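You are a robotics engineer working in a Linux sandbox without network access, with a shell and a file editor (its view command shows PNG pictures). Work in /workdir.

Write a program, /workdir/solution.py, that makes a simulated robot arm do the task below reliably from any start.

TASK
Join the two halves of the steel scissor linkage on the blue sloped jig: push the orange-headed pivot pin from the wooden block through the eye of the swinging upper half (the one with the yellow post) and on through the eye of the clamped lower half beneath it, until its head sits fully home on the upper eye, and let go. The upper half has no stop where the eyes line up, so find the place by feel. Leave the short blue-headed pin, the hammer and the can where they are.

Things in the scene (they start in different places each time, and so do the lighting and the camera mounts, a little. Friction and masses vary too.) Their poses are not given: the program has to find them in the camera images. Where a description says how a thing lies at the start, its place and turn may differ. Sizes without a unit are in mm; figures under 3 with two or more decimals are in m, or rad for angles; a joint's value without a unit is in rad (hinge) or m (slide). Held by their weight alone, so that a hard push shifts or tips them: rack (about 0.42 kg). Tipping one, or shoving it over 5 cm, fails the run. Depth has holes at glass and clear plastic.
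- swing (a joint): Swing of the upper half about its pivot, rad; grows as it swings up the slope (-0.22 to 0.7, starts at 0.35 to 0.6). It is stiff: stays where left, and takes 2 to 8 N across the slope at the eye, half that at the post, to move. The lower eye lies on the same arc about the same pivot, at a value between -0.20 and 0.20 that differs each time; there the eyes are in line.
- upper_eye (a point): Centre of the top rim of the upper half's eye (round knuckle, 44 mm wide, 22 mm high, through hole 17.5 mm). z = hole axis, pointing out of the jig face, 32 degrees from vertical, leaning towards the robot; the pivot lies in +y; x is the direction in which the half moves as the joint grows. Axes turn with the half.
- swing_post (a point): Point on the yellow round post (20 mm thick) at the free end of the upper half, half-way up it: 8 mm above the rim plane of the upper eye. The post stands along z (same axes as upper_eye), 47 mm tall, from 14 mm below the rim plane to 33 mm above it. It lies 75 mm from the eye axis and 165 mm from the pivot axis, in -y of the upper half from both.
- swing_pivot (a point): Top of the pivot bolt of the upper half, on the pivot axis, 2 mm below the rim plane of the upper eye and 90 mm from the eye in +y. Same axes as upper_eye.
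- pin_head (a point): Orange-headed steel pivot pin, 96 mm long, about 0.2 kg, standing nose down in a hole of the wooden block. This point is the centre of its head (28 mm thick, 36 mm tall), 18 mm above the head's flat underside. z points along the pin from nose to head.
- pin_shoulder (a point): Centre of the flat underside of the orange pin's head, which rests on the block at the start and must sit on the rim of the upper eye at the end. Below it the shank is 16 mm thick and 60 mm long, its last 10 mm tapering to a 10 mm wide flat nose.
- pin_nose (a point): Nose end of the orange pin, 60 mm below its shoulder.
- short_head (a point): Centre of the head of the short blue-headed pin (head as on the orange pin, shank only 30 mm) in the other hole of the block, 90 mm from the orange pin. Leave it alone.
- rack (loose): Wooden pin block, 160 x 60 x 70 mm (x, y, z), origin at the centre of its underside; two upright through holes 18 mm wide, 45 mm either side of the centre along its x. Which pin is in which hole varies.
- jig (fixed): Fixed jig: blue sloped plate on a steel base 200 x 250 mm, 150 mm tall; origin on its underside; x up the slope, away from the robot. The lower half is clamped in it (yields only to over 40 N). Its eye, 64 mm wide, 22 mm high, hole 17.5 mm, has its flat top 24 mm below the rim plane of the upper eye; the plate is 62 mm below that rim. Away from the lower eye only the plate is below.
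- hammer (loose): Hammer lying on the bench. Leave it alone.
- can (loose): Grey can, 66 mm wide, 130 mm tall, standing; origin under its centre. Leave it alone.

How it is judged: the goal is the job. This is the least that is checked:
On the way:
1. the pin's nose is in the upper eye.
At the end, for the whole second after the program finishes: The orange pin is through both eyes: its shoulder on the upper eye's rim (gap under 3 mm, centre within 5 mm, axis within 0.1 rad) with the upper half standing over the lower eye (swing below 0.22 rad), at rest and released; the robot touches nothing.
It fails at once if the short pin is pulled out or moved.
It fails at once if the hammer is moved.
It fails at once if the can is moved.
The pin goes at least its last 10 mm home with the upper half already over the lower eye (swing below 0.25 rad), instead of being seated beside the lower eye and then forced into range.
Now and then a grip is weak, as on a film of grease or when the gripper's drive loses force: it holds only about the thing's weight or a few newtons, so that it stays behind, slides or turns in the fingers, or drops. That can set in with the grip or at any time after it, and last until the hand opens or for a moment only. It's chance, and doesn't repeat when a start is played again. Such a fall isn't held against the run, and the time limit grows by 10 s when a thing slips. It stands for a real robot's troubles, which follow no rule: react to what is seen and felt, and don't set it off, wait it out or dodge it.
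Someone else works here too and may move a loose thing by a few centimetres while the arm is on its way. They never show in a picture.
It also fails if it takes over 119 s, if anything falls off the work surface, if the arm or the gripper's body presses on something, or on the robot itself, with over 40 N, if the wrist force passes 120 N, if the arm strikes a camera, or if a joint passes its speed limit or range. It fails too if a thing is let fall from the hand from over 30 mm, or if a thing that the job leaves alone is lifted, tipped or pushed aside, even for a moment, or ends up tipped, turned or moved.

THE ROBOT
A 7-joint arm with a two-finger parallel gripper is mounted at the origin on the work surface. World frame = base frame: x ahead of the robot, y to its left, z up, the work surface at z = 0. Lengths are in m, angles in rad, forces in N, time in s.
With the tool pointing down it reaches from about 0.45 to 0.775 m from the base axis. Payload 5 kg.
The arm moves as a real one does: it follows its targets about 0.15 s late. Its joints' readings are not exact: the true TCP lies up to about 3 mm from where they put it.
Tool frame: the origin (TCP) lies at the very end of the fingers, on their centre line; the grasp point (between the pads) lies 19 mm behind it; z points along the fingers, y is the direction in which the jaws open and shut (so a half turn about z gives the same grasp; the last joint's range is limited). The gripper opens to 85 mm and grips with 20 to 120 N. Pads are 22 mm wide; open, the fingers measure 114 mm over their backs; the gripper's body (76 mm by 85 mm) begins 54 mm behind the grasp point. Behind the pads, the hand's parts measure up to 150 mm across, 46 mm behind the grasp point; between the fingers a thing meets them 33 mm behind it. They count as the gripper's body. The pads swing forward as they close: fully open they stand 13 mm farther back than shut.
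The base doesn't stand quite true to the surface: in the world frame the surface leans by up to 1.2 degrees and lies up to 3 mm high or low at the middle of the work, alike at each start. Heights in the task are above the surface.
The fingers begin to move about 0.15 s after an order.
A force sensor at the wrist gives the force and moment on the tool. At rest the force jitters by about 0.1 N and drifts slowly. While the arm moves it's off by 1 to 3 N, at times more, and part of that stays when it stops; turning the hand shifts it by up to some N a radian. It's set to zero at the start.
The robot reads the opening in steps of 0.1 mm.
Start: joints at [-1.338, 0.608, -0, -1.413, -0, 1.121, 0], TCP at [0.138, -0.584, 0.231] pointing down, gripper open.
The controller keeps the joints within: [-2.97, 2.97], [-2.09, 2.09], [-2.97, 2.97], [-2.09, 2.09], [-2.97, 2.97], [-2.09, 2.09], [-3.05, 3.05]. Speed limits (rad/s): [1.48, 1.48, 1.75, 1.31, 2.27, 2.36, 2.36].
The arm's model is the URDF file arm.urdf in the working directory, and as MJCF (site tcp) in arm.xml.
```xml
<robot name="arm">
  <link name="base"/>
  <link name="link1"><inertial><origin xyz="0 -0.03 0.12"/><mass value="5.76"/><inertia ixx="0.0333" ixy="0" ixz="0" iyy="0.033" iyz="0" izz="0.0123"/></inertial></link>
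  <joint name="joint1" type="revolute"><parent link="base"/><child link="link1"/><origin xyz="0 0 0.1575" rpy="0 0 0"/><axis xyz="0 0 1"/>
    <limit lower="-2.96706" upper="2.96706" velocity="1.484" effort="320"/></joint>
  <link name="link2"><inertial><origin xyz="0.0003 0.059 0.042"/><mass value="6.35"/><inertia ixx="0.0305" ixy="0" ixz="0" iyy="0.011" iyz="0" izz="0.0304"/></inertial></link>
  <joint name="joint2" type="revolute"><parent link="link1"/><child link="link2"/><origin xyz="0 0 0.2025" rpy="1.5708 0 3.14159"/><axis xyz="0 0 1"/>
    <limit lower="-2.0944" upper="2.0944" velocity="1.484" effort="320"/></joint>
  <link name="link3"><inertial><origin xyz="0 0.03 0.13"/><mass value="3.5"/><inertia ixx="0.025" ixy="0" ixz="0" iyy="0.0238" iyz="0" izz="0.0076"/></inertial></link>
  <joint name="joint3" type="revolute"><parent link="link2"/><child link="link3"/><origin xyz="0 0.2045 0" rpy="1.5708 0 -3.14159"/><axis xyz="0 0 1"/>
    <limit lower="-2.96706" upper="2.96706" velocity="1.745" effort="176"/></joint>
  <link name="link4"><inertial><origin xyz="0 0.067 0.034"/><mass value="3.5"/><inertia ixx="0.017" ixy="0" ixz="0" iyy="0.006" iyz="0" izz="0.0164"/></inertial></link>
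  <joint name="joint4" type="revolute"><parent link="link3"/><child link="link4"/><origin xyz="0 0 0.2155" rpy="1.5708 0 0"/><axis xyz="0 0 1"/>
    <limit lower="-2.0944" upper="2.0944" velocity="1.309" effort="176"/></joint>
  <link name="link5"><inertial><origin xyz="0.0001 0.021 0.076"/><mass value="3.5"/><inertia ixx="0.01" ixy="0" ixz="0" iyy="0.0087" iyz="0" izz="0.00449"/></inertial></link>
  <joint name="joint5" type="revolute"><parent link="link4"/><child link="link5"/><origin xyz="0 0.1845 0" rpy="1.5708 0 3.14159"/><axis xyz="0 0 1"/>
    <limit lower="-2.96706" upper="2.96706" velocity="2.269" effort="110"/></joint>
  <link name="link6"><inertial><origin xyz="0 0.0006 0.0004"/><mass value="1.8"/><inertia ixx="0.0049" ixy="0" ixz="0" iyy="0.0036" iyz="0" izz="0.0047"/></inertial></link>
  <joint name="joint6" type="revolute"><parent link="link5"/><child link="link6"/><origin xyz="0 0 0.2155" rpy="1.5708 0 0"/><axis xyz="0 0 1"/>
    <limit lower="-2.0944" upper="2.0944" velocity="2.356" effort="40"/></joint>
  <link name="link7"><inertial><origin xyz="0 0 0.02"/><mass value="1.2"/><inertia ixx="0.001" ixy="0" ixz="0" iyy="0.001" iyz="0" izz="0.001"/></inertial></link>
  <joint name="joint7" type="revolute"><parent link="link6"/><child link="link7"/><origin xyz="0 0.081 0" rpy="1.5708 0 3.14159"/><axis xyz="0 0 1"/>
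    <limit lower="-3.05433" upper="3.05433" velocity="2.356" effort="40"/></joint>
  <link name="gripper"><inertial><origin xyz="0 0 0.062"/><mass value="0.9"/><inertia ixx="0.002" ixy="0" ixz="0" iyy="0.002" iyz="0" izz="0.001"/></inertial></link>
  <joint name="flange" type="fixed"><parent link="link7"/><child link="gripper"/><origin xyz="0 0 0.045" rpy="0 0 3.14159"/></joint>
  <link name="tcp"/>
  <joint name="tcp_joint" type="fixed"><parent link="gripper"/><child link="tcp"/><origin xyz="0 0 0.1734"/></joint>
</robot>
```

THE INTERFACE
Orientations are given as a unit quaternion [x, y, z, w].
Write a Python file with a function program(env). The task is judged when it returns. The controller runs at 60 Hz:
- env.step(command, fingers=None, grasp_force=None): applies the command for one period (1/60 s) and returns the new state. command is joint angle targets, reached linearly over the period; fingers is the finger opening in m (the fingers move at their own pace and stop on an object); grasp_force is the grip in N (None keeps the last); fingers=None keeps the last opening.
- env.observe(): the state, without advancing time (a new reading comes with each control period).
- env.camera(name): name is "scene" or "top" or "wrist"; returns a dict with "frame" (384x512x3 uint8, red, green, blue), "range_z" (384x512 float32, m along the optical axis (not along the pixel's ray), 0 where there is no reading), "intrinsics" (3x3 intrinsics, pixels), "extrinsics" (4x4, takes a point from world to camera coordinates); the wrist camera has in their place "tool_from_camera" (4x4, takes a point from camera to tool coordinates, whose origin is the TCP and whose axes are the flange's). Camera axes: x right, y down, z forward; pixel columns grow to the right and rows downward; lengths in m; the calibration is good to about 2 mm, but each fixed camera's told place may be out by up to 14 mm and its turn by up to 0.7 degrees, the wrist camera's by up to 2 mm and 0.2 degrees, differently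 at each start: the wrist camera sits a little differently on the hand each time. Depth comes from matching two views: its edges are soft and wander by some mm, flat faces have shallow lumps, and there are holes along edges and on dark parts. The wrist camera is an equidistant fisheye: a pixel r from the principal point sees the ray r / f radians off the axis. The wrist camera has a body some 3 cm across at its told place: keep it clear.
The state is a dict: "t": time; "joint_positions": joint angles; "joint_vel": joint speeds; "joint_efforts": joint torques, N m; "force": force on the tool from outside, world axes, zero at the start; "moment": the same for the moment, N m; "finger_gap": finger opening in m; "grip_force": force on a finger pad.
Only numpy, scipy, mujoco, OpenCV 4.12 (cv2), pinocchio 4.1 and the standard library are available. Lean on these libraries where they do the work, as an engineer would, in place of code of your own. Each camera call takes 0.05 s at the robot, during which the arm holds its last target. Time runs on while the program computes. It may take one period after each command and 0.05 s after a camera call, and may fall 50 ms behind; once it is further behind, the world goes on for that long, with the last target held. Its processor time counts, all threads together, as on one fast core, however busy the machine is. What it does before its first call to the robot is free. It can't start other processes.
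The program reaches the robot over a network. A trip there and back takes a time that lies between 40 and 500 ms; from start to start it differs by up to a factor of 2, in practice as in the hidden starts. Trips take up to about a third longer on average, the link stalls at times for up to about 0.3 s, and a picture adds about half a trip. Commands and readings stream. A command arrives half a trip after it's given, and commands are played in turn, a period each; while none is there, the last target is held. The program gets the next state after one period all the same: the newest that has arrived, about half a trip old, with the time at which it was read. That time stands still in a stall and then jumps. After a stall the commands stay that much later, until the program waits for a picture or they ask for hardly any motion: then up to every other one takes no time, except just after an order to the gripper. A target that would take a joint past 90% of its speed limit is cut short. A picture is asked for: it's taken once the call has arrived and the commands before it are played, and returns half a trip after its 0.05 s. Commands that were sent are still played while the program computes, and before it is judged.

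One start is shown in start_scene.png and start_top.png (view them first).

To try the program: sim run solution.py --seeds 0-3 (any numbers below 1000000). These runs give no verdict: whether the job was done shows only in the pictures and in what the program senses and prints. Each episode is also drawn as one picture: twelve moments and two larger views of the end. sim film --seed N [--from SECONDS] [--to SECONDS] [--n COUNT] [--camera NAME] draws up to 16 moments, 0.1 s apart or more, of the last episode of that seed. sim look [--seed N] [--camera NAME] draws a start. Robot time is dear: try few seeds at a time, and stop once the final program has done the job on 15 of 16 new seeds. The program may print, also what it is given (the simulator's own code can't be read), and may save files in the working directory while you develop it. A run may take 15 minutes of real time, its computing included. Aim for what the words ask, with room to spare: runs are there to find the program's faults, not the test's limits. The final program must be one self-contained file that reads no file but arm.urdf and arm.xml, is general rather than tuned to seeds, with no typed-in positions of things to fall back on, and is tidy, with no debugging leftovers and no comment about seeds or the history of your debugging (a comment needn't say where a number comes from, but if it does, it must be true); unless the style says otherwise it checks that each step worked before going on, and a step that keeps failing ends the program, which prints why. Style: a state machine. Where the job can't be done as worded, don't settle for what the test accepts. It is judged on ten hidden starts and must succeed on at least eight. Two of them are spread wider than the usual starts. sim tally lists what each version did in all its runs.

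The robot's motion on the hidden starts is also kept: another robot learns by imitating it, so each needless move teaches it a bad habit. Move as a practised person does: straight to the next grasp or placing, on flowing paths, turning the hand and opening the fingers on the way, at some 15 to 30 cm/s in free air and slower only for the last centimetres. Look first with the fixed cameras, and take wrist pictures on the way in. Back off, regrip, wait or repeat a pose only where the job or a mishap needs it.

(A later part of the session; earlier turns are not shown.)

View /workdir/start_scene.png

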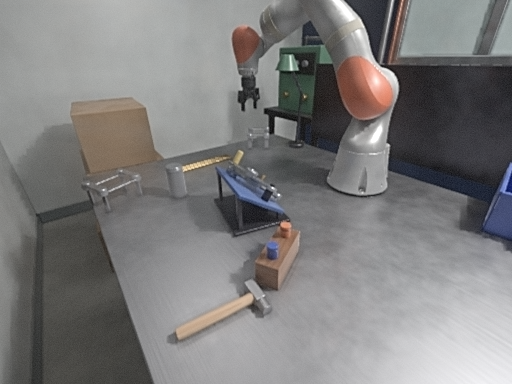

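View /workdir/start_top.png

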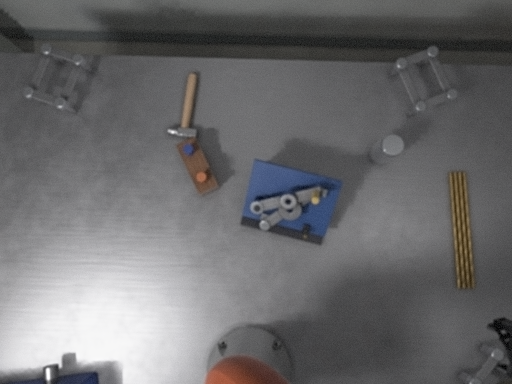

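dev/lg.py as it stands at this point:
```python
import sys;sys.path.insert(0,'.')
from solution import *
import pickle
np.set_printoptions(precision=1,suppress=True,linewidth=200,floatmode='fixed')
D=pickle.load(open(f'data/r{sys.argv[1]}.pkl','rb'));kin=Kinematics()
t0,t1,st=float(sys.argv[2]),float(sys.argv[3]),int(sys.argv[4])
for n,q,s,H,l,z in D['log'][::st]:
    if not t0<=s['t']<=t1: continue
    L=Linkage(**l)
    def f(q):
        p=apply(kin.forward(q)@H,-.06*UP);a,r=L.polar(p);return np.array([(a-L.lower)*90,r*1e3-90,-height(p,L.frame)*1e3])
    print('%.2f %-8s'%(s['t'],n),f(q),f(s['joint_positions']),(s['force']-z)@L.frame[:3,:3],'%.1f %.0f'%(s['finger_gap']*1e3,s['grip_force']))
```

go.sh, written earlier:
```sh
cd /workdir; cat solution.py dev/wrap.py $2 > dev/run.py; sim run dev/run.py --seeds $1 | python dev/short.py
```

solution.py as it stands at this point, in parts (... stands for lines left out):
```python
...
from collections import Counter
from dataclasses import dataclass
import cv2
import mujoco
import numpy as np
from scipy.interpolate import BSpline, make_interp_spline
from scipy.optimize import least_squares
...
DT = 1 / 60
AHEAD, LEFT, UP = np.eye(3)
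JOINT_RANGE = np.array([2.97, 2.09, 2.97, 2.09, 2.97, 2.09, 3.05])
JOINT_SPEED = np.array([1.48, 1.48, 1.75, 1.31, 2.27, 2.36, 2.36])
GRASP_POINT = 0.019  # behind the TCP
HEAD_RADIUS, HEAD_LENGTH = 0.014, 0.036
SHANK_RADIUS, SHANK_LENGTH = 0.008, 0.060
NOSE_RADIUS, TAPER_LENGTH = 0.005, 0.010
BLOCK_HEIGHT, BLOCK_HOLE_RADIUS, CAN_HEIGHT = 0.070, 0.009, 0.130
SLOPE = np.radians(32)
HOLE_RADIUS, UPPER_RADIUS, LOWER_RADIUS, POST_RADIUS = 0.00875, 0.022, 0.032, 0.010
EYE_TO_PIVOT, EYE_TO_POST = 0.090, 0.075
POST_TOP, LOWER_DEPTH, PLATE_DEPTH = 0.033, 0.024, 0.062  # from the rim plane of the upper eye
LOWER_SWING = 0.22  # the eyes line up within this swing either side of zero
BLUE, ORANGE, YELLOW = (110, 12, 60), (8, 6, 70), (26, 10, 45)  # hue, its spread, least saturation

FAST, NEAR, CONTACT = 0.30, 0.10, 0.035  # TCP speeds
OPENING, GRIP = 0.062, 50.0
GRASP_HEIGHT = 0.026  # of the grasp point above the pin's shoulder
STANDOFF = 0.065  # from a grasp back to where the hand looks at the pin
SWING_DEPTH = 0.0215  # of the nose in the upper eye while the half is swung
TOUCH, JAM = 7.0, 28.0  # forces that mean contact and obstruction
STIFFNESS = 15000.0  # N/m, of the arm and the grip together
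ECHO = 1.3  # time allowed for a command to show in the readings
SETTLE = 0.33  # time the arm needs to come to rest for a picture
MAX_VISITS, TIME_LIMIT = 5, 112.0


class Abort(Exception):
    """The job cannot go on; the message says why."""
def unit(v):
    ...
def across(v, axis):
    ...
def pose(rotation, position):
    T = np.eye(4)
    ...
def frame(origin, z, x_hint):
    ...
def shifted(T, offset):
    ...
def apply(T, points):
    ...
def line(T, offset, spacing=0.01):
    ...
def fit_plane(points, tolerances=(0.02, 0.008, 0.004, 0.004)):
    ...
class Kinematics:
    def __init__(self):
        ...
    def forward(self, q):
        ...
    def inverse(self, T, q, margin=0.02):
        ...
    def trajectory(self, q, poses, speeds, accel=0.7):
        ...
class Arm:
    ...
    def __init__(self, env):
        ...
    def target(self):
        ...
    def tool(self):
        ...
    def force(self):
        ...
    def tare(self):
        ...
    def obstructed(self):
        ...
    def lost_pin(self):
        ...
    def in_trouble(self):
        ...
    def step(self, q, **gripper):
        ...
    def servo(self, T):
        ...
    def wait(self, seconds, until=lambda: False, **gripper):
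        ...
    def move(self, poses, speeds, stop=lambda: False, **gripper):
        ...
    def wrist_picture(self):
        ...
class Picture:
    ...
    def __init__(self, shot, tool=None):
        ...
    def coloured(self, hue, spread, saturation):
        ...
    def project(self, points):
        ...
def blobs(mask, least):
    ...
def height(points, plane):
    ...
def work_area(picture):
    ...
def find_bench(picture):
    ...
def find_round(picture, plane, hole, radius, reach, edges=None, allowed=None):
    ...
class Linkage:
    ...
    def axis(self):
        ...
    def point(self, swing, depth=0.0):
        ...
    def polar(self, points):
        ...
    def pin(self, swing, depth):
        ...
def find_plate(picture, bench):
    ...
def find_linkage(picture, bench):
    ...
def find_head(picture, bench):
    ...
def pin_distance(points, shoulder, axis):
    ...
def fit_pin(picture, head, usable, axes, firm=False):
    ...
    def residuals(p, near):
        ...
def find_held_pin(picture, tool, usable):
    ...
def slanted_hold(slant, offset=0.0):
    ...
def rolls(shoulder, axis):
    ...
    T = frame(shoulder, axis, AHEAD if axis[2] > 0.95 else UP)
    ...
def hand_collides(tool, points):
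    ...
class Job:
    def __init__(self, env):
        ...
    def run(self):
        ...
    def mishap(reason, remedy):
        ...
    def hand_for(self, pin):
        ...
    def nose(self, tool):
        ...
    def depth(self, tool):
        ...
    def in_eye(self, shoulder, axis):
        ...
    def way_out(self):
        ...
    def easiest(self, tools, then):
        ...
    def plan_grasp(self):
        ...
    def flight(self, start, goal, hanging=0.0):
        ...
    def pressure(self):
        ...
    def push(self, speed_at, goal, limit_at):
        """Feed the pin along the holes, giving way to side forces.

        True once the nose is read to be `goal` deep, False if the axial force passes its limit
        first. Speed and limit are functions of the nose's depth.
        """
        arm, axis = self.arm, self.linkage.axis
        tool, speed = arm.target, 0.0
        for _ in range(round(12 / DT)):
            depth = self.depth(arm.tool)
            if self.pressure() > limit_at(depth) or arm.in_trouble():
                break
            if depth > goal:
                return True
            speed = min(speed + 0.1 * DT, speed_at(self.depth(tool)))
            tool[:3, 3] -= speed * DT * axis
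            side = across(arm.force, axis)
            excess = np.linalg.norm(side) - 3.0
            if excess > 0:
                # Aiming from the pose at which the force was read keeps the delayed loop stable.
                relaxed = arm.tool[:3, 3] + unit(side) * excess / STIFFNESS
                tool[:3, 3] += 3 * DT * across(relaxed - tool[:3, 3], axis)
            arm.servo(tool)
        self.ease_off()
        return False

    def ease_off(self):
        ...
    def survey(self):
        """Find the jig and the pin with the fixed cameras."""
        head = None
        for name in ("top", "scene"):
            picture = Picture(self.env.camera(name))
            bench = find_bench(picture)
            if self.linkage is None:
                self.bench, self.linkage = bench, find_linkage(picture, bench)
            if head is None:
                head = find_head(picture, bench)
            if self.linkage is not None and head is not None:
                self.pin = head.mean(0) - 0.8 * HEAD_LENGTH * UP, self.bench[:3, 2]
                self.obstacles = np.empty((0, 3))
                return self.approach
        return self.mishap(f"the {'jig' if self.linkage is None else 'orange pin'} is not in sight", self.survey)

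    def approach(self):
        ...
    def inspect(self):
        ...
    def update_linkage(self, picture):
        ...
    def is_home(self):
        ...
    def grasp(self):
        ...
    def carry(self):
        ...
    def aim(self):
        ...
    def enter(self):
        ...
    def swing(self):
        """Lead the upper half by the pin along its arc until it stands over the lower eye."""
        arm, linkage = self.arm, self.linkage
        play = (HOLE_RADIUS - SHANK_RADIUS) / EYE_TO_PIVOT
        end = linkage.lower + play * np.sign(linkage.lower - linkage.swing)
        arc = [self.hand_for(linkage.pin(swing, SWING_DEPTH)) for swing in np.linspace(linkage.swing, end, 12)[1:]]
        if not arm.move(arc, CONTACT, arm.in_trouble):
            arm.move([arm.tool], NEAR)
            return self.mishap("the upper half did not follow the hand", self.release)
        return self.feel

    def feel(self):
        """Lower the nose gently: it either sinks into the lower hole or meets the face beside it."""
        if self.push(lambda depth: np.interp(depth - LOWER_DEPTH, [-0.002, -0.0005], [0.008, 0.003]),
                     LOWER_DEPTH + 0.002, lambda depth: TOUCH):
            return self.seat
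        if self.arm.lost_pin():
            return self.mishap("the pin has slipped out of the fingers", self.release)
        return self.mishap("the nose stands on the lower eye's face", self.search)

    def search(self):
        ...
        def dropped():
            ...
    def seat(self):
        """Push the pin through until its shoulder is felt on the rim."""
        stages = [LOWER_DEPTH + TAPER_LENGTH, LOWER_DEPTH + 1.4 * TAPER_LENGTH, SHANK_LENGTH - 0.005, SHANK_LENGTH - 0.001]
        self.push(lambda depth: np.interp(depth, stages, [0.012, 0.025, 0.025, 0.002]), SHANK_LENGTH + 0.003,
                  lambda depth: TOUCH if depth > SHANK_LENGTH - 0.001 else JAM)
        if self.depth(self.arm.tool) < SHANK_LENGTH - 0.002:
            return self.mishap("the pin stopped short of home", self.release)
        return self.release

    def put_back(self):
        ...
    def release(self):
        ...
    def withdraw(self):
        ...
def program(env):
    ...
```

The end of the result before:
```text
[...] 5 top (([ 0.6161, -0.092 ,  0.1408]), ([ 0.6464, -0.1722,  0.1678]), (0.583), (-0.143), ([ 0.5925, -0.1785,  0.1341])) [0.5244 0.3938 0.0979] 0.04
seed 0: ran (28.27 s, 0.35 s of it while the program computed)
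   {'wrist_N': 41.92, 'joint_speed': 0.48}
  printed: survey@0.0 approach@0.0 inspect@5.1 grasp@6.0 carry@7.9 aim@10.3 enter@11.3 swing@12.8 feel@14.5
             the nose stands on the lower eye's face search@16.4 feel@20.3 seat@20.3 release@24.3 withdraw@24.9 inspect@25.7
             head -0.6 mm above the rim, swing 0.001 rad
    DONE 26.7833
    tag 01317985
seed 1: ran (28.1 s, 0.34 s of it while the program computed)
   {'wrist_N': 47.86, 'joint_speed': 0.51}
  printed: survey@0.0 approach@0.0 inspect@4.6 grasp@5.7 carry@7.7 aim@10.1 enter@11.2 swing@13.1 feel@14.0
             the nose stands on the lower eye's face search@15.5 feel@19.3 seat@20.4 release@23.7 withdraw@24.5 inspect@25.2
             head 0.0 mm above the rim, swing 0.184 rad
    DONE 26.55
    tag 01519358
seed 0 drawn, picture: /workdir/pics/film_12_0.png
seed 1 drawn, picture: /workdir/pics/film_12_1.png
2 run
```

```bash
cd /workdir; python dev/lg.py 01317985 12 25 7; python dev/lg.py 01519358 12.6 24.5 8
```

View /workdir/pics/film_12_0.png

```text
12.06 enter    [52.9  0.0  0.2] [ 74.6 -10.7 -36.9] [0.0 1.4 0.3] 26.5 49
12.15 enter    [52.9  0.0  4.3] [ 69.3  -8.7 -33.1] [ 1.0  0.5 -0.1] 26.5 49
12.29 enter    [52.9  0.0  8.4] [ 58.7  -3.5 -23.6] [-0.5 -0.4 -0.0] 26.5 49
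12.39 enter    [52.9  0.0 12.5] [ 54.6  -1.1 -15.4] [-1.5 -0.0  0.0] 26.5 49
12.53 enter    [52.9  0.0 16.6] [53.0 -0.2 -4.7] [-0.1  1.2  0.2] 26.5 49
12.63 enter    [52.8  0.0 20.2] [52.8 -0.1  0.1] [-0.2  0.3  0.5] 26.5 49
12.71 enter    [52.8 -0.0 21.5] [52.8 -0.1  3.1] [-0.1 -0.7  0.3] 26.5 49
12.87 swing    [52.4 -0.0 21.5] [52.8 -0.0  8.8] [-0.3 -0.1  0.4] 26.5 49
13.00 swing    [49.1 -0.0 21.5] [52.5 -0.1 13.4] [-1.7 -2.1  1.5] 26.5 49
13.12 swing    [45.0 -0.0 21.5] [52.4 -0.1 17.4] [-2.2 -1.3  2.0] 26.5 49
13.20 swing    [40.9 -0.0 21.5] [52.4 -0.1 19.5] [-1.9 -1.6  1.8] 26.5 49
13.30 swing    [36.8 -0.0 21.5] [52.4 -0.1 20.9] [-1.9 -1.6  1.1] 26.5 49
13.45 swing    [32.7 -0.0 21.5] [51.3 -0.1 21.4] [0.5 0.7 0.7] 26.5 49
13.55 swing    [28.6 -0.0 21.5] [49.2 -0.2 21.5] [2.0 3.6 2.1] 26.5 50
13.68 swing    [24.5 -0.0 21.5] [45.3 -0.2 21.5] [2.2 3.8 0.5] 26.5 50
13.82 swing    [20.5 -0.0 21.5] [40.7 -0.2 21.6] [1.6 2.8 0.3] 26.5 49
13.92 swing    [16.4 -0.0 21.5] [37.3 -0.2 21.6] [1.6 2.7 0.3] 26.5 49
14.04 swing    [12.3 -0.0 21.5] [32.9 -0.2 21.6] [2.2 3.2 0.2] 26.5 49
14.16 swing    [ 8.2 -0.0 21.5] [28.8 -0.2 21.6] [2.4 3.1 0.2] 26.5 49
14.28 swing    [ 4.1 -0.0 21.5] [24.8 -0.2 21.6] [2.7 1.6 0.0] 26.5 49
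14.39 swing    [ 0.3 -0.0 21.5] [20.7 -0.1 21.6] [ 3.0  1.4 -0.0] 26.5 49
14.49 swing    [-0.8  0.0 21.5] [17.2 -0.1 21.6] [2.8 1.7 0.3] 26.5 50
14.63 feel     [ 4.0 -0.3 22.2] [12.5 -0.1 21.6] [ 2.8  1.0 -0.2] 26.5 50
14.75 feel     [ 6.2 -0.3 22.9] [ 8.4 -0.1 21.6] [2.9 0.7 0.2] 26.5 50
14.87 feel     [ 6.4 -0.3 23.4] [ 4.4 -0.1 21.6] [ 2.2  0.2 -0.4] 26.5 50
14.97 feel     [ 6.4 -0.3 23.8] [ 1.4 -0.1 21.6] [2.2 0.3 0.2] 26.5 49
15.07 feel     [ 6.4 -0.3 24.1] [ 1.2 -0.2 21.6] [-0.0 -0.1  0.8] 26.5 49
15.22 feel     [ 6.4 -0.3 24.5] [ 3.7 -0.3 22.2] [-3.3 -1.4  2.4] 26.5 50
15.33 feel     [ 5.9 -0.3 24.8] [ 4.7 -0.2 22.7] [-7.0 -2.3  4.8] 26.5 50
15.44 feel     [ 5.6 -0.2 25.2] [ 5.0 -0.2 23.1] [-6.6 -2.4  5.0] 26.5 50
15.57 feel     [ 5.4 -0.2 25.5] [ 5.2 -0.2 23.5] [-6.7 -2.6  5.0] 26.5 50
15.68 feel     [ 5.3 -0.2 25.9] [ 5.2 -0.2 23.9] [-6.5 -2.5  4.8] 26.5 50
15.80 feel     [ 5.3 -0.2 26.2] [ 5.1 -0.2 24.3] [-6.3 -2.3  4.7] 26.5 50
15.91 feel     [ 5.2 -0.1 26.6] [ 4.9 -0.2 24.6] [-5.6 -2.0  4.0] 26.5 50
16.03 feel     [ 5.1 -0.1 26.9] [ 4.7 -0.2 25.0] [-4.7 -1.9  3.6] 26.5 50
16.15 feel     [ 4.9 -0.1 27.3] [ 4.6 -0.1 25.4] [-4.5 -1.5  3.2] 26.5 50
16.25 feel     [ 4.8 -0.1 27.6] [ 4.5 -0.1 25.7] [-4.1 -1.4  5.7] 26.5 50
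16.38 feel     [ 4.8 -0.1 25.9] [ 4.4 -0.1 26.0] [-4.0 -1.3 10.2] 26.5 50
16.46 search   [ 4.8 -0.1 25.9] [ 4.3 -0.1 26.2] [-3.6 -1.1 12.8] 26.5 50
16.62 search   [ 4.8 -0.1 25.9] [ 4.1 -0.1 26.6] [-3.1 -0.8 18.3] 26.5 51
16.73 search   [ 4.8 -0.1 25.9] [ 4.0 -0.1 26.8] [-2.6 -0.5 21.6] 26.5 51
16.82 search   [ 4.8 -0.1 25.9] [ 3.9 -0.1 27.1] [-2.2 -0.9 23.8] 26.5 51
16.97 search   [ 4.8 -0.1 25.9] [ 4.2 -0.1 26.4] [-2.9 -1.0  3.7] 26.5 50
17.07 search   [ 4.8 -0.1 25.9] [ 4.2 -0.1 25.9] [-2.8 -0.7  3.7] 26.5 50
17.19 search   [ 4.8 -0.1 25.9] [ 4.2 -0.1 25.8] [-2.7 -0.5  3.1] 26.5 50
17.31 search   [ 4.8 -0.1 25.9] [ 4.2 -0.1 25.8] [-2.9 -0.5  2.9] 26.5 50
17.40 search   [ 4.8 -0.1 25.9] [ 4.2 -0.1 25.8] [-2.8 -0.5  2.9] 26.5 50
17.52 search   [ 4.8 -0.1 25.9] [ 4.2 -0.1 25.8] [-2.8 -0.4  2.8] 26.5 50
17.66 search   [ 4.8 -0.1 25.9] [ 4.2 -0.1 25.8] [-2.8 -0.4  2.7] 26.5 50
17.77 search   [ 4.8 -0.1 26.2] [ 4.2 -0.1 25.8] [-2.8 -0.5  2.7] 26.5 50
17.90 search   [ 4.8  0.0 26.4] [ 4.2 -0.1 25.8] [-2.7 -0.4  2.7] 26.5 50
18.01 search   [ 4.8  0.0 26.4] [ 4.2 -0.1 25.8] [-2.7 -0.5  2.7] 26.5 50
18.13 search   [ 4.8  0.0 26.4] [ 4.2 -0.1 25.8] [-2.7 -0.5  2.7] 26.5 50
18.23 search   [ 4.8  0.0 26.4] [ 4.2 -0.1 25.8] [-2.8 -0.5  4.7] 26.5 50
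18.33 search   [ 4.7 -0.0 26.4] [ 4.1 -0.1 26.0] [-2.4 -0.1  8.9] 26.5 50
18.44 search   [ 4.3 -0.0 26.4] [ 4.1 -0.1 26.1] [-2.6  0.2  9.9] 26.5 50
18.59 search   [ 3.8 -0.0 26.4] [ 4.1 -0.1 26.2] [-2.5  0.1 10.2] 26.5 50
18.69 search   [ 3.2 -0.0 26.4] [ 4.1 -0.1 26.2] [-2.6  0.1 10.2] 26.5 50
18.82 search   [ 2.6 -0.0 26.4] [ 4.1 -0.1 26.2] [-2.4  0.2 10.1] 26.5 50
18.95 search   [ 2.0 -0.0 26.4] [ 3.9 -0.1 26.2] [-1.7  0.4  9.8] 26.5 50
19.06 search   [ 1.4 -0.0 26.4] [ 3.6 -0.1 26.2] [-0.8  0.2  9.7] 26.5 50
19.18 search   [ 0.8 -0.0 26.4] [ 3.2 -0.1 26.2] [0.0 0.6 9.5] 26.5 50
19.30 search   [ 0.3 -0.0 26.4] [ 2.7 -0.1 26.3] [0.8 0.6 9.1] 26.5 50
19.42 search   [-0.3 -0.0 26.4] [ 2.3 -0.1 26.3] [1.7 0.6 8.4] 26.5 50
19.51 search   [-0.9 -0.0 26.4] [ 2.0 -0.1 26.3] [2.4 0.6 8.1] 26.5 50
19.65 search   [-1.5 -0.0 26.4] [ 1.4 -0.0 26.3] [3.2 0.5 6.5] 26.5 50
19.77 search   [-2.1 -0.0 26.4] [ 0.9 -0.0 26.4] [2.4 0.1 0.9] 26.5 50
19.83 search   [-2.6 -0.0 26.4] [ 0.6 -0.0 26.4] [2.1 0.2 1.1] 26.5 50
19.98 search   [-2.9 -0.0 26.4] [-0.1 -0.0 26.4] [2.4 0.2 0.8] 26.5 50
20.11 search   [-3.0 -0.0 26.4] [-0.7 -0.0 26.4] [2.7 0.2 0.3] 26.5 50
20.22 search   [-3.3 -0.0 26.4] [-1.3 -0.0 26.4] [2.3 0.3 0.5] 26.5 50
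20.32 seat     [-3.4  0.0 26.6] [-1.8 -0.0 26.4] [2.4 0.4 0.0] 26.5 50
20.44 seat     [-3.4  0.0 27.8] [-2.3 -0.0 26.4] [2.5 0.5 0.2] 26.5 50
20.58 seat     [-3.4  0.0 29.2] [-2.7 -0.0 26.4] [ 2.4  0.3 -0.1] 26.5 50
20.68 seat     [-3.4  0.0 30.6] [-2.8 -0.0 26.5] [ 2.5  0.3 -0.2] 26.5 50
20.77 seat     [-3.4  0.0 32.0] [-3.0 -0.0 26.5] [2.3 0.2 0.4] 26.5 50
20.93 seat     [-3.4  0.0 33.4] [-3.1  0.0 27.2] [ 2.0 -0.8  1.5] 26.5 50
21.05 seat     [-3.4  0.0 34.8] [-3.2  0.0 28.4] [ 2.0 -0.6  1.7] 26.5 50
21.16 seat     [-3.4  0.0 36.9] [-3.2  0.0 29.6] [ 2.4 -0.7  1.6] 26.5 50
21.24 seat     [-3.4  0.0 39.6] [-3.2  0.0 30.6] [ 2.6 -0.6  1.6] 26.5 50
21.37 seat     [-3.4  0.0 42.6] [-3.2  0.0 31.9] [ 2.1 -0.6  1.8] 26.5 50
21.51 seat     [-3.4  0.0 45.5] [-3.2  0.0 33.5] [ 1.8 -0.5  1.5] 26.5 50
21.62 seat     [-3.4  0.0 48.4] [-3.2  0.0 35.1] [ 2.3 -0.5  1.5] 26.5 50
21.75 seat     [-3.4  0.0 51.3] [-3.2  0.0 37.5] [ 2.1 -0.0  1.7] 26.5 50
21.81 seat     [-3.4  0.0 54.2] [-3.2  0.0 38.8] [ 2.3 -0.3  1.4] 26.5 50
21.98 seat     [-3.4  0.0 56.8] [-3.2  0.0 43.1] [ 2.0 -0.7  1.9] 26.5 50
22.08 seat     [-3.4  0.0 58.1] [-3.2  0.0 45.6] [ 2.7 -0.9  1.8] 26.5 50
22.15 seat     [-3.4  0.0 58.7] [-3.2  0.0 47.2] [ 2.1 -0.5  1.3] 26.5 50
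22.15 seat     [-3.4  0.0 59.0] [-3.2  0.0 47.2] [ 2.1 -0.5  1.3] 26.5 50
22.43 seat     [-3.4  0.0 59.3] [-3.1  0.0 54.3] [ 2.6 -0.1  1.8] 26.5 50
22.57 seat     [-3.4  0.0 59.5] [-3.2  0.0 56.2] [ 2.8 -0.6  2.0] 26.5 50
22.68 seat     [-3.4  0.0 59.7] [-3.1  0.0 57.0] [ 2.6 -0.8  2.1] 26.5 50
22.80 seat     [-3.4  0.0 60.0] [-3.1  0.0 58.0] [ 2.5 -0.5  1.7] 26.5 50
22.91 seat     [-3.4  0.0 60.2] [-3.1  0.0 58.6] [ 2.8 -0.3  2.2] 26.5 50
23.00 seat     [-3.4  0.0 60.4] [-3.1  0.0 59.0] [ 2.5 -0.6  2.1] 26.5 50
23.11 seat     [-3.4  0.0 60.7] [-3.1  0.0 59.4] [ 2.7 -0.5  2.1] 26.5 50
23.27 seat     [-3.4  0.0 60.9] [-3.1  0.0 59.9] [ 2.7 -0.6  2.1] 26.5 50
23.36 seat     [-3.4  0.0 61.1] [-3.1  0.0 60.0] [ 2.8 -0.5  2.0] 26.5 50
23.49 seat     [-3.4  0.0 61.4] [-3.1  0.0 60.3] [ 2.8 -0.3  2.0] 26.5 50
23.60 seat     [-3.4  0.0 61.6] [-3.1  0.0 60.5] [ 2.9 -0.5  2.0] 26.5 50
23.73 seat     [-3.4  0.0 61.8] [-3.1  0.0 60.8] [ 2.8 -0.6  2.1] 26.5 50
23.81 seat     [-3.4  0.0 62.1] [-3.1  0.0 61.0] [ 2.9 -0.5  1.9] 26.5 50
23.97 seat     [-3.4  0.0 62.3] [-3.1  0.0 61.3] [ 2.9 -0.6  1.9] 26.5 50
24.06 seat     [-3.4  0.0 62.5] [-3.1  0.0 61.5] [ 3.0 -0.5  3.8] 26.5 50
24.06 seat     [-3.4  0.0 62.8] [-3.1  0.0 61.5] [ 3.0 -0.5  3.8] 26.5 50
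24.31 seat     [-3.3  0.0 62.3] [-3.2  0.0 61.7] [ 5.6 -0.4 21.3] 26.5 51
24.43 release  [-3.3  0.0 61.7] [-3.3  0.0 61.8] [ 6.3 -0.3 25.8] 26.5 52
24.52 release  [-3.3  0.0 61.7] [-3.3  0.0 61.8] [ 6.3 -0.3 26.8] 26.5 52
24.67 release  [-3.3  0.0 61.7] [-3.3  0.0 61.9] [ 7.6 -0.2 37.4] 26.5 53
24.77 release  [-3.3  0.0 61.7] [-3.4  0.0 61.9] [ 7.6 -0.3 40.7] 26.5 54
24.89 release  [-3.3  0.0 61.7] [-3.3  0.0 61.7] [ 1.0 -0.0  1.3] 28.0 1
12.61 enter    [25.9  0.0 17.2] [ 26.8  -1.6 -15.3] [ 0.0 -0.4  0.4] 26.7 49
12.74 enter    [25.9  0.0 20.9] [25.9 -0.4 -5.4] [-0.4 -0.7  0.7] 26.7 49
12.87 enter    [25.9 -0.0 21.5] [25.8 -0.2  0.6] [ 0.1 -0.4 -0.6] 26.7 49
12.93 enter    [25.9 -0.0 21.5] [25.8 -0.1  2.9] [ 0.9 -0.2  0.2] 26.7 49
13.12 swing    [25.7 -0.0 21.5] [25.8 -0.1 10.0] [-0.3  0.7  1.2] 26.7 49
13.28 swing    [22.1 -0.0 21.5] [25.7 -0.2 15.3] [-0.7  0.4  0.4] 26.7 49
13.41 swing    [17.4 -0.0 21.5] [25.7 -0.2 19.3] [-1.4 -0.2  0.1] 26.7 49
13.53 swing    [12.7 -0.0 21.5] [25.7 -0.2 21.0] [-1.1  0.2  0.5] 26.7 49
13.66 swing    [ 8.1 -0.0 21.5] [25.7 -0.2 21.4] [-1.0  0.1  0.6] 26.7 49
13.78 swing    [ 3.4 -0.0 21.5] [25.4 -0.2 21.5] [-0.4  0.1  0.0] 26.7 49
13.88 swing    [-0.5 -0.0 21.5] [24.7 -0.1 21.5] [ 0.6 -0.1 -0.1] 26.7 49
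14.03 feel     [-0.8 -0.0 21.7] [20.7 -0.3 21.6] [1.8 2.7 1.2] 26.7 49
14.18 feel     [ 4.1 -0.5 22.6] [15.6 -0.5 21.6] [3.0 3.3 0.4] 26.7 49
14.28 feel     [ 7.6 -0.6 23.3] [12.1 -0.5 21.6] [1.8 4.0 0.5] 26.7 49
14.47 feel     [ 8.4 -0.6 23.7] [ 5.7 -0.5 21.6] [ 1.8  5.4 -0.4] 26.7 49
14.60 feel     [ 6.8 -0.6 24.1] [ 1.5 -0.5 21.6] [ 1.6  4.1 -0.7] 26.7 49
14.73 feel     [ 4.7 -0.6 24.5] [-0.1 -0.5 21.8] [0.3 2.4 1.7] 26.7 49
14.85 feel     [ 4.4 -0.6 24.9] [ 2.4 -0.5 22.4] [-2.5 -0.4  1.6] 26.7 49
14.98 feel     [ 4.3 -0.6 25.3] [ 5.4 -0.8 22.9] [-6.4 -2.5  5.2] 26.7 50
15.13 feel     [ 5.0 -0.7 25.7] [ 7.1 -0.8 23.4] [-6.4 -2.5  4.7] 26.7 50
15.25 feel     [ 5.6 -0.7 26.1] [ 6.8 -0.8 23.8] [-4.6 -1.5  3.0] 26.7 50
15.39 feel     [ 5.8 -0.7 26.5] [ 5.5 -0.8 24.3] [0.7 0.9 4.7] 26.7 50
15.51 search   [ 5.8 -0.7 24.5] [ 4.8 -0.8 24.6] [ 2.3  2.8 11.6] 26.7 51
15.68 search   [ 5.8 -0.7 24.5] [ 4.4 -0.8 24.9] [ 2.4  3.7 21.7] 26.7 52
15.77 search   [ 5.8 -0.7 24.5] [ 4.5 -0.8 25.1] [ 1.9  3.7 27.0] 26.7 52
15.93 search   [ 5.8 -0.7 24.5] [ 5.0 -0.7 25.3] [ 0.4  3.0 38.3] 26.7 53
16.06 search   [ 5.8 -0.7 24.5] [ 5.3 -0.7 25.6] [-0.6  2.5 45.8] 26.7 54
16.21 search   [ 5.8 -0.7 24.5] [ 5.5 -0.7 25.0] [-0.5  1.2 16.5] 26.7 51
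16.32 search   [ 5.8 -0.7 24.5] [ 5.6 -0.7 24.5] [-0.2  0.6 10.3] 26.7 50
16.47 search   [ 5.8 -0.7 24.5] [ 5.6 -0.8 24.4] [-0.3  0.4  7.9] 26.7 50
16.61 search   [ 5.8 -0.7 24.5] [ 5.6 -0.7 24.4] [-0.2  0.2  7.3] 26.7 50
16.72 search   [ 5.8 -0.7 24.5] [ 5.6 -0.7 24.4] [-0.1  0.2  7.2] 26.7 50
16.82 search   [ 5.8 -0.7 24.5] [ 5.6 -0.7 24.4] [-0.2  0.1  7.2] 26.7 50
16.93 search   [ 5.8 -0.0 24.7] [ 5.7 -0.7 24.4] [-0.2  0.2  7.2] 26.7 50
17.06 search   [ 5.7 -0.0 24.7] [ 5.7 -0.8 24.4] [-0.2  0.1  7.3] 26.7 50
17.25 search   [ 5.1 -0.0 24.7] [ 5.6 -0.7 24.4] [-0.2  0.1  7.2] 26.7 50
17.39 search   [ 4.5 -0.0 24.7] [ 5.7 -0.7 24.4] [-0.2  0.1  7.2] 26.7 50
17.53 search   [ 3.8 -0.0 24.7] [ 5.6 -0.7 24.4] [-0.1  1.6  8.6] 26.7 50
17.68 search   [ 3.1 -0.0 24.7] [ 5.6 -0.5 24.5] [-0.4  3.3 11.9] 26.7 51
17.80 search   [ 2.5 -0.0 24.7] [ 5.4 -0.4 24.6] [ 0.2  3.9 12.0] 26.7 51
17.93 search   [ 1.8 -0.0 24.7] [ 5.0 -0.4 24.6] [ 1.4  4.7 11.9] 26.7 51
18.03 search   [ 1.1 -0.0 24.7] [ 4.6 -0.4 24.6] [ 2.3  5.4 11.8] 26.7 51
18.18 search   [ 0.5 -0.0 24.7] [ 4.1 -0.5 24.6] [ 3.9  6.3 11.7] 26.7 51
18.32 search   [-0.2 -0.0 24.7] [ 3.5 -0.4 24.6] [ 4.7  6.1 10.7] 26.7 51
18.42 search   [-0.9 -0.0 24.7] [ 3.1 -0.2 24.6] [4.8 4.3 9.5] 26.7 51
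18.60 search   [-1.5 -0.0 24.7] [ 2.3 -0.2 24.7] [6.1 5.1 9.0] 26.7 50
18.73 search   [-2.2 -0.0 24.7] [ 1.6 -0.2 24.7] [4.2 3.3 5.0] 26.7 50
18.83 search   [-2.8 -0.0 24.7] [ 0.8 -0.2 24.7] [1.7 2.5 1.5] 26.7 50
19.01 search   [-3.1 -0.0 24.7] [-0.0 -0.3 24.7] [1.7 2.5 1.6] 26.7 50
19.13 search   [-3.2 -0.0 24.7] [-0.5 -0.3 24.7] [1.5 2.4 1.6] 26.7 50
19.23 search   [-3.1 -0.0 24.7] [-1.0 -0.3 24.7] [1.9 2.6 1.5] 26.7 50
19.36 feel     [-2.8 -0.1 24.9] [-1.6 -0.3 24.7] [1.6 3.0 1.3] 26.7 50
19.52 feel     [-2.5 -0.2 25.3] [-2.4 -0.4 24.8] [1.6 3.2 1.4] 26.7 50
19.65 feel     [-2.5 -0.2 25.7] [-2.9 -0.4 24.8] [1.5 3.5 1.3] 26.7 50
19.80 feel     [-2.7 -0.3 26.1] [-3.1 -0.4 24.8] [1.7 3.4 1.2] 26.7 50
19.94 feel     [-2.8 -0.3 26.5] [-3.1 -0.4 24.8] [1.3 3.4 1.2] 26.7 50
20.07 feel     [-2.9 -0.3 26.9] [-2.9 -0.4 24.9] [0.6 2.1 1.4] 26.7 50
20.12 feel     [-2.9 -0.3 27.3] [-2.8 -0.3 25.1] [0.5 1.6 1.1] 26.7 50
20.34 feel     [-2.9 -0.3 27.7] [-2.7 -0.3 25.7] [0.5 0.5 0.5] 26.7 50
20.45 feel     [-2.9 -0.3 28.1] [-2.7 -0.4 26.0] [0.8 0.8 0.4] 26.7 50
20.57 seat     [-2.9 -0.3 29.1] [-2.8 -0.4 26.3] [0.9 0.8 1.0] 26.7 50
20.73 seat     [-2.9 -0.3 30.7] [-2.9 -0.5 26.8] [1.2 0.9 1.3] 26.7 50
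20.86 seat     [-2.9 -0.3 32.3] [-2.9 -0.5 27.2] [1.1 1.0 1.3] 26.7 50
20.97 seat     [-2.9 -0.3 33.9] [-2.9 -0.5 27.5] [1.2 1.2 1.3] 26.7 50
21.14 seat     [-2.9 -0.3 35.7] [-2.9 -0.5 28.0] [1.1 1.3 1.2] 26.7 50
21.23 seat     [-2.9 -0.3 38.6] [-2.9 -0.5 28.4] [0.9 1.2 1.3] 26.7 50
21.40 seat     [-2.9 -0.3 41.9] [-2.9 -0.5 30.0] [1.2 1.3 1.8] 26.7 50
21.54 seat     [-2.9 -0.3 45.2] [-2.9 -0.5 31.6] [1.4 1.8 1.6] 26.7 50
21.68 seat     [-2.9 -0.3 48.6] [-2.9 -0.5 33.2] [1.8 1.8 1.8] 26.7 50
21.79 seat     [-2.9 -0.3 51.9] [-2.8 -0.5 34.7] [2.0 1.9 1.9] 26.7 50
21.88 seat     [-2.9 -0.3 55.2] [-2.8 -0.5 36.3] [1.7 1.6 2.3] 26.7 50
21.99 seat     [-2.9 -0.3 57.5] [-2.8 -0.5 38.6] [1.8 1.8 2.4] 26.7 50
22.20 seat     [-2.9 -0.4 58.5] [-2.8 -0.5 43.7] [2.7 2.4 2.6] 26.7 50
22.33 seat     [-2.8 -0.4 59.0] [-2.8 -0.5 47.0] [2.9 2.5 3.1] 26.7 50
22.47 seat     [-2.8 -0.5 59.2] [-2.7 -0.5 50.3] [3.2 2.5 3.2] 26.7 50
22.57 seat     [-2.7 -0.5 59.5] [-2.7 -0.5 52.8] [3.6 3.1 2.9] 26.7 50
22.73 seat     [-2.7 -0.5 59.8] [-2.7 -0.6 56.4] [3.7 2.7 3.4] 26.7 50
22.88 seat     [-2.7 -0.6 60.0] [-2.7 -0.6 58.0] [4.0 3.1 3.5] 26.7 50
22.97 seat     [-2.6 -0.6 60.3] [-2.6 -0.6 58.6] [4.0 2.9 3.4] 26.7 50
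23.13 seat     [-2.6 -0.6 60.6] [-2.6 -0.6 59.2] [3.0 2.3 2.7] 26.7 50
23.26 seat     [-2.6 -0.6 60.8] [-2.6 -0.6 59.5] [3.0 2.1 2.6] 26.7 50
23.40 seat     [-2.6 -0.6 61.1] [-2.5 -0.6 59.8] [2.8 1.7 2.5] 26.7 50
23.48 seat     [-2.6 -0.6 61.4] [-2.5 -0.7 59.9] [2.7 1.6 2.4] 26.7 50
23.68 seat     [-2.5 -0.6 60.9] [-2.5 -0.7 60.2] [ 3.3  2.2 11.0] 26.7 50
23.80 release  [-2.5 -0.6 60.2] [-2.5 -0.7 60.4] [ 3.9  3.1 19.1] 26.7 51
23.87 release  [-2.5 -0.6 60.2] [-2.5 -0.6 60.4] [ 4.2  3.6 23.2] 26.7 52
24.07 release  [-2.5 -0.6 60.2] [-2.5 -0.6 60.6] [ 5.2  5.2 38.2] 26.7 53
24.19 release  [-2.5 -0.6 60.2] [-2.5 -0.6 60.7] [ 5.9  6.1 46.8] 26.7 54
24.32 release  [-2.5 -0.6 60.2] [-2.5 -0.6 60.6] [ 5.1  5.4 41.9] 26.7 54
24.48 release  [-2.5 -0.6 60.2] [-2.5 -0.6 60.4] [1.3 0.0 2.2] 32.6 0
```

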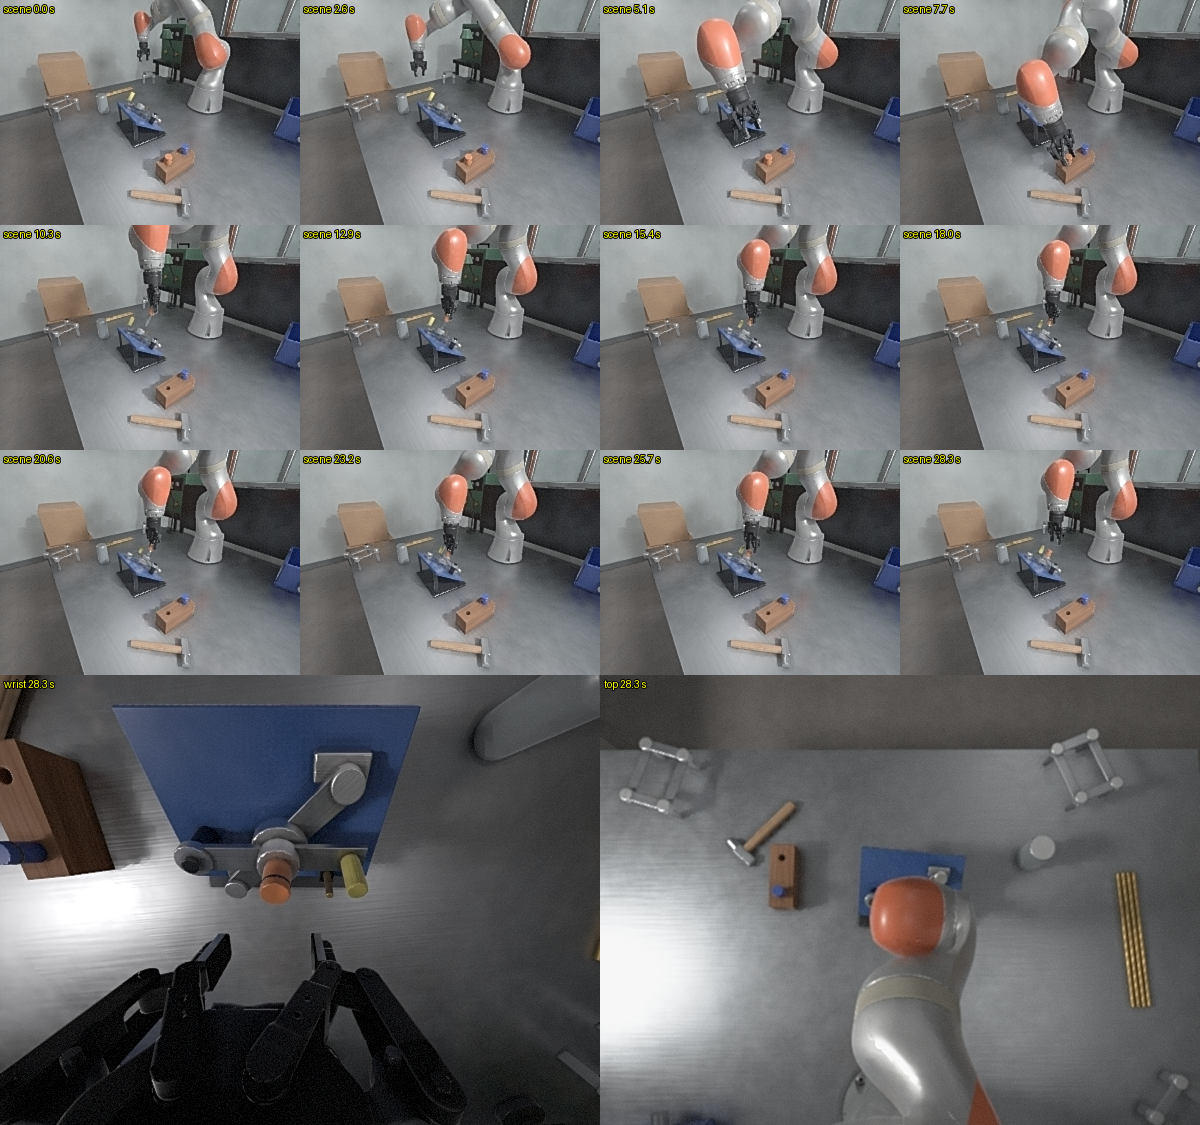

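```bash
cd /workdir; cat > dev/ed.py <<'E'
s=open('solution.py').read()
def r(a,b):
    global s
    assert s.count(a)==1,a
    s=s.replace(a,b);open('solution.py','w').write(s)
E
python - <<'E'
exec(open('dev/ed.py').read())
r("STIFFNESS = 15000.0  # N/m, of the arm and the grip together","STIFFNESS = 15000.0  # N/m, of the arm and the grip together\nSWING_LEAD = 0.0015  # the upper eye trails the hand by the play in its hole and the arm's give")
r('''        play = (HOLE_RADIUS - SHANK_RADIUS) / EYE_TO_PIVOT
        end = linkage.lower + play * np.sign(linkage.lower - linkage.swing)''','''        end = linkage.lower + np.sign(linkage.lower - linkage.swing) * SWING_LEAD / EYE_TO_PIVOT''')
r("            if excess > 0:","            if excess > 0 and depth > LOWER_DEPTH:")
r('''[-0.002, -0.0005], [0.008, 0.003]),
                     LOWER_DEPTH + 0.002,''','''[-0.001, 0.0003], [0.008, 0.002]),
                     LOWER_DEPTH + 0.0022,''')
r('''        stages = [LOWER_DEPTH + TAPER_LENGTH, LOWER_DEPTH + 1.4 * TAPER_LENGTH, SHANK_LENGTH - 0.005, SHANK_LENGTH - 0.001]
        self.push(lambda depth: np.interp(depth, stages, [0.012, 0.025, 0.025, 0.002]), SHANK_LENGTH + 0.003,''','''        stages = [LOWER_DEPTH + 0.003, LOWER_DEPTH + TAPER_LENGTH, SHANK_LENGTH - 0.004, SHANK_LENGTH]
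        self.push(lambda depth: np.interp(depth, stages, [0.005, 0.025, 0.025, 0.0012]), SHANK_LENGTH + 0.003,''')
r('''        """Find the jig and the pin with the fixed cameras."""
        head = None
        for name in ("top", "scene"):
            picture = Picture(self.env.camera(name))''','''        """Find the jig and the pin, with as few of the cameras as will do."""
        head = None
        for name in ("top", "scene") if self.linkage is None else ("wrist", "top", "scene"):
            picture = self.arm.wrist_picture() if name == "wrist" else Picture(self.env.camera(name))''')
E
bash dev/go.sh 2-11
```

```text
seed 2: ran (23.15 s, 0.37 s of it while the program computed)
   {'wrist_N': 32.44, 'joint_speed': 0.55}
  printed: survey@0.0 approach@0.0 inspect@5.1 grasp@6.2 carry@8.0 aim@10.3 enter@11.3 swing@12.8 feel@14.5 seat@16.6 release@19.2 withdraw@19.8 inspect@20.5
             head 0.3 mm above the rim, swing -0.154 rad
    DONE 21.65
    tag 02628450
seed 3: ran (24.73 s, 0.36 s of it while the program computed)
   {'wrist_N': 33.94, 'joint_speed': 0.38}
  printed: survey@0.0 approach@0.0 inspect@5.0 grasp@6.2 carry@8.2 aim@10.9 enter@12.0 swing@13.7 feel@15.2 seat@17.3 release@20.3 withdraw@21.1 inspect@21.8
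             head -0.0 mm above the rim, swing -0.059 rad
    DONE 23.1417
    tag 01062107
seed 4: ran (36.99 s, 0.52 s of it while the program computed)
   {'wrist_N': 61.69, 'joint_speed': 0.57}
  printed: survey@0.0 approach@0.0 inspect@5.0 grasp@6.0 carry@7.8 aim@10.2 enter@11.1 swing@12.7 feel@14.6 seat@16.7
             the pin stopped short of home release@17.9 withdraw@18.5 inspect@19.2
             head 40.5 mm above the rim, swing 0.087 rad grasp@20.2 aim@22.3 enter@23.2
             the nose did not enter the upper eye aim@25.0 enter@25.9 swing@27.5 feel@28.2 seat@30.2 release@33.0 withdraw@33.6 inspect@34.4
             head -0.0 mm above the rim, swing -0.109 rad
    DONE 35.425
    tag 00014291
seed 5: ran (24.52 s, 0.37 s of it while the program computed)
   {'wrist_N': 36.72, 'joint_speed': 0.31}
  printed: survey@0.0 approach@0.0 inspect@5.3 grasp@6.3 carry@8.2 aim@11.4 enter@12.4 swing@13.9 feel@16.1 seat@18.1 release@20.5 withdraw@21.1 inspect@21.9
             head 0.4 mm above the rim, swing -0.154 rad
    DONE 23.0083
    tag 00730592
seed 6: ran (24.11 s, 0.32 s of it while the program computed)
   {'wrist_N': 33.47, 'joint_speed': 0.34}
  printed: survey@0.0 approach@0.0 inspect@5.2 grasp@6.4 carry@8.3 aim@10.9 enter@12.0 swing@13.6 feel@15.3 seat@17.4 release@19.8 withdraw@20.5 inspect@21.3
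             head 0.3 mm above the rim, swing -0.075 rad
    DONE 22.5667
    tag 03270741
seed 7: ran (22.65 s, 0.35 s of it while the program computed)
   {'wrist_N': 35.43, 'joint_speed': 0.41}
  printed: survey@0.0 approach@0.0 inspect@4.7 grasp@5.7 carry@7.5 aim@9.7 enter@10.7 swing@12.4 feel@14.4 seat@16.4 release@18.7 withdraw@19.3 inspect@20.1
             head 0.3 mm above the rim, swing -0.157 rad
    DONE 21.15
    tag 01207087
seed 8: ran (22.92 s, 0.36 s of it while the program computed)
   {'wrist_N': 26.15, 'joint_speed': 0.39}
  printed: survey@0.0 approach@0.0 inspect@5.0 grasp@6.0 carry@7.7 aim@10.8 enter@11.8 swing@13.3 feel@14.7 seat@16.6 release@19.2 withdraw@19.7 inspect@20.4
             head 0.3 mm above the rim, swing -0.027 rad
    DONE 21.4333
    tag 04485279
seed 9: ran (23.3 s, 0.32 s of it while the program computed)
   {'wrist_N': 27.75, 'joint_speed': 0.37}
  printed: survey@0.0 approach@0.0 inspect@5.0 grasp@6.1 carry@8.0 aim@10.3 enter@11.3 swing@13.0 feel@14.1 seat@16.2 release@19.2 withdraw@19.9 inspect@20.6
             head -0.2 mm above the rim, swing 0.037 rad
    DONE 21.775
    tag 00682293
seed 10: ran (23.59 s, 0.33 s of it while the program computed)
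   {'wrist_N': 30.98, 'joint_speed': 0.49}
  printed: survey@0.0 approach@0.0 inspect@4.8 grasp@6.0 carry@8.0 aim@10.7 enter@11.8 swing@13.5 feel@14.3 seat@16.5 release@19.4 withdraw@20.1 inspect@20.8
             head -0.1 mm above the rim, swing 0.167 rad
    DONE 22.0417
    tag 03239862
seed 11: ran (31.62 s, 0.38 s of it while the program computed)
   {'wrist_N': 26.97, 'joint_speed': 0.33}
  printed: survey@0.0 approach@0.0 inspect@5.5 grasp@6.6 carry@8.6
             the pin has slipped out of the fingers survey@9.9 approach@11.0 inspect@12.0 grasp@13.1 carry@15.0 aim@18.2 enter@19.3 swing@21.0 feel@22.5 seat@24.6 release@27.5 withdraw@28.2 inspect@28.9
             head -0.1 mm above the rim, swing -0.024 rad
    DONE 30.0833
    tag 00584961
seed 2 drawn, picture: /workdir/pics/film_22_2.png
seed 3 drawn, picture: /workdir/pics/film_22_3.png
seed 4 drawn, picture: /workdir/pics/film_22_4.png
seed 5 drawn, picture: /workdir/pics/film_22_5.png
seed 6 drawn, picture: /workdir/pics/film_22_6.png
seed 7 drawn, picture: /workdir/pics/film_22_7.png
seed 8 drawn, picture: /workdir/pics/film_22_8.png
seed 9 drawn, picture: /workdir/pics/film_22_9.png
seed 10 drawn, picture: /workdir/pics/film_22_10.png
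seed 11 drawn, picture: /workdir/pics/film_22_11.png
10 run
```

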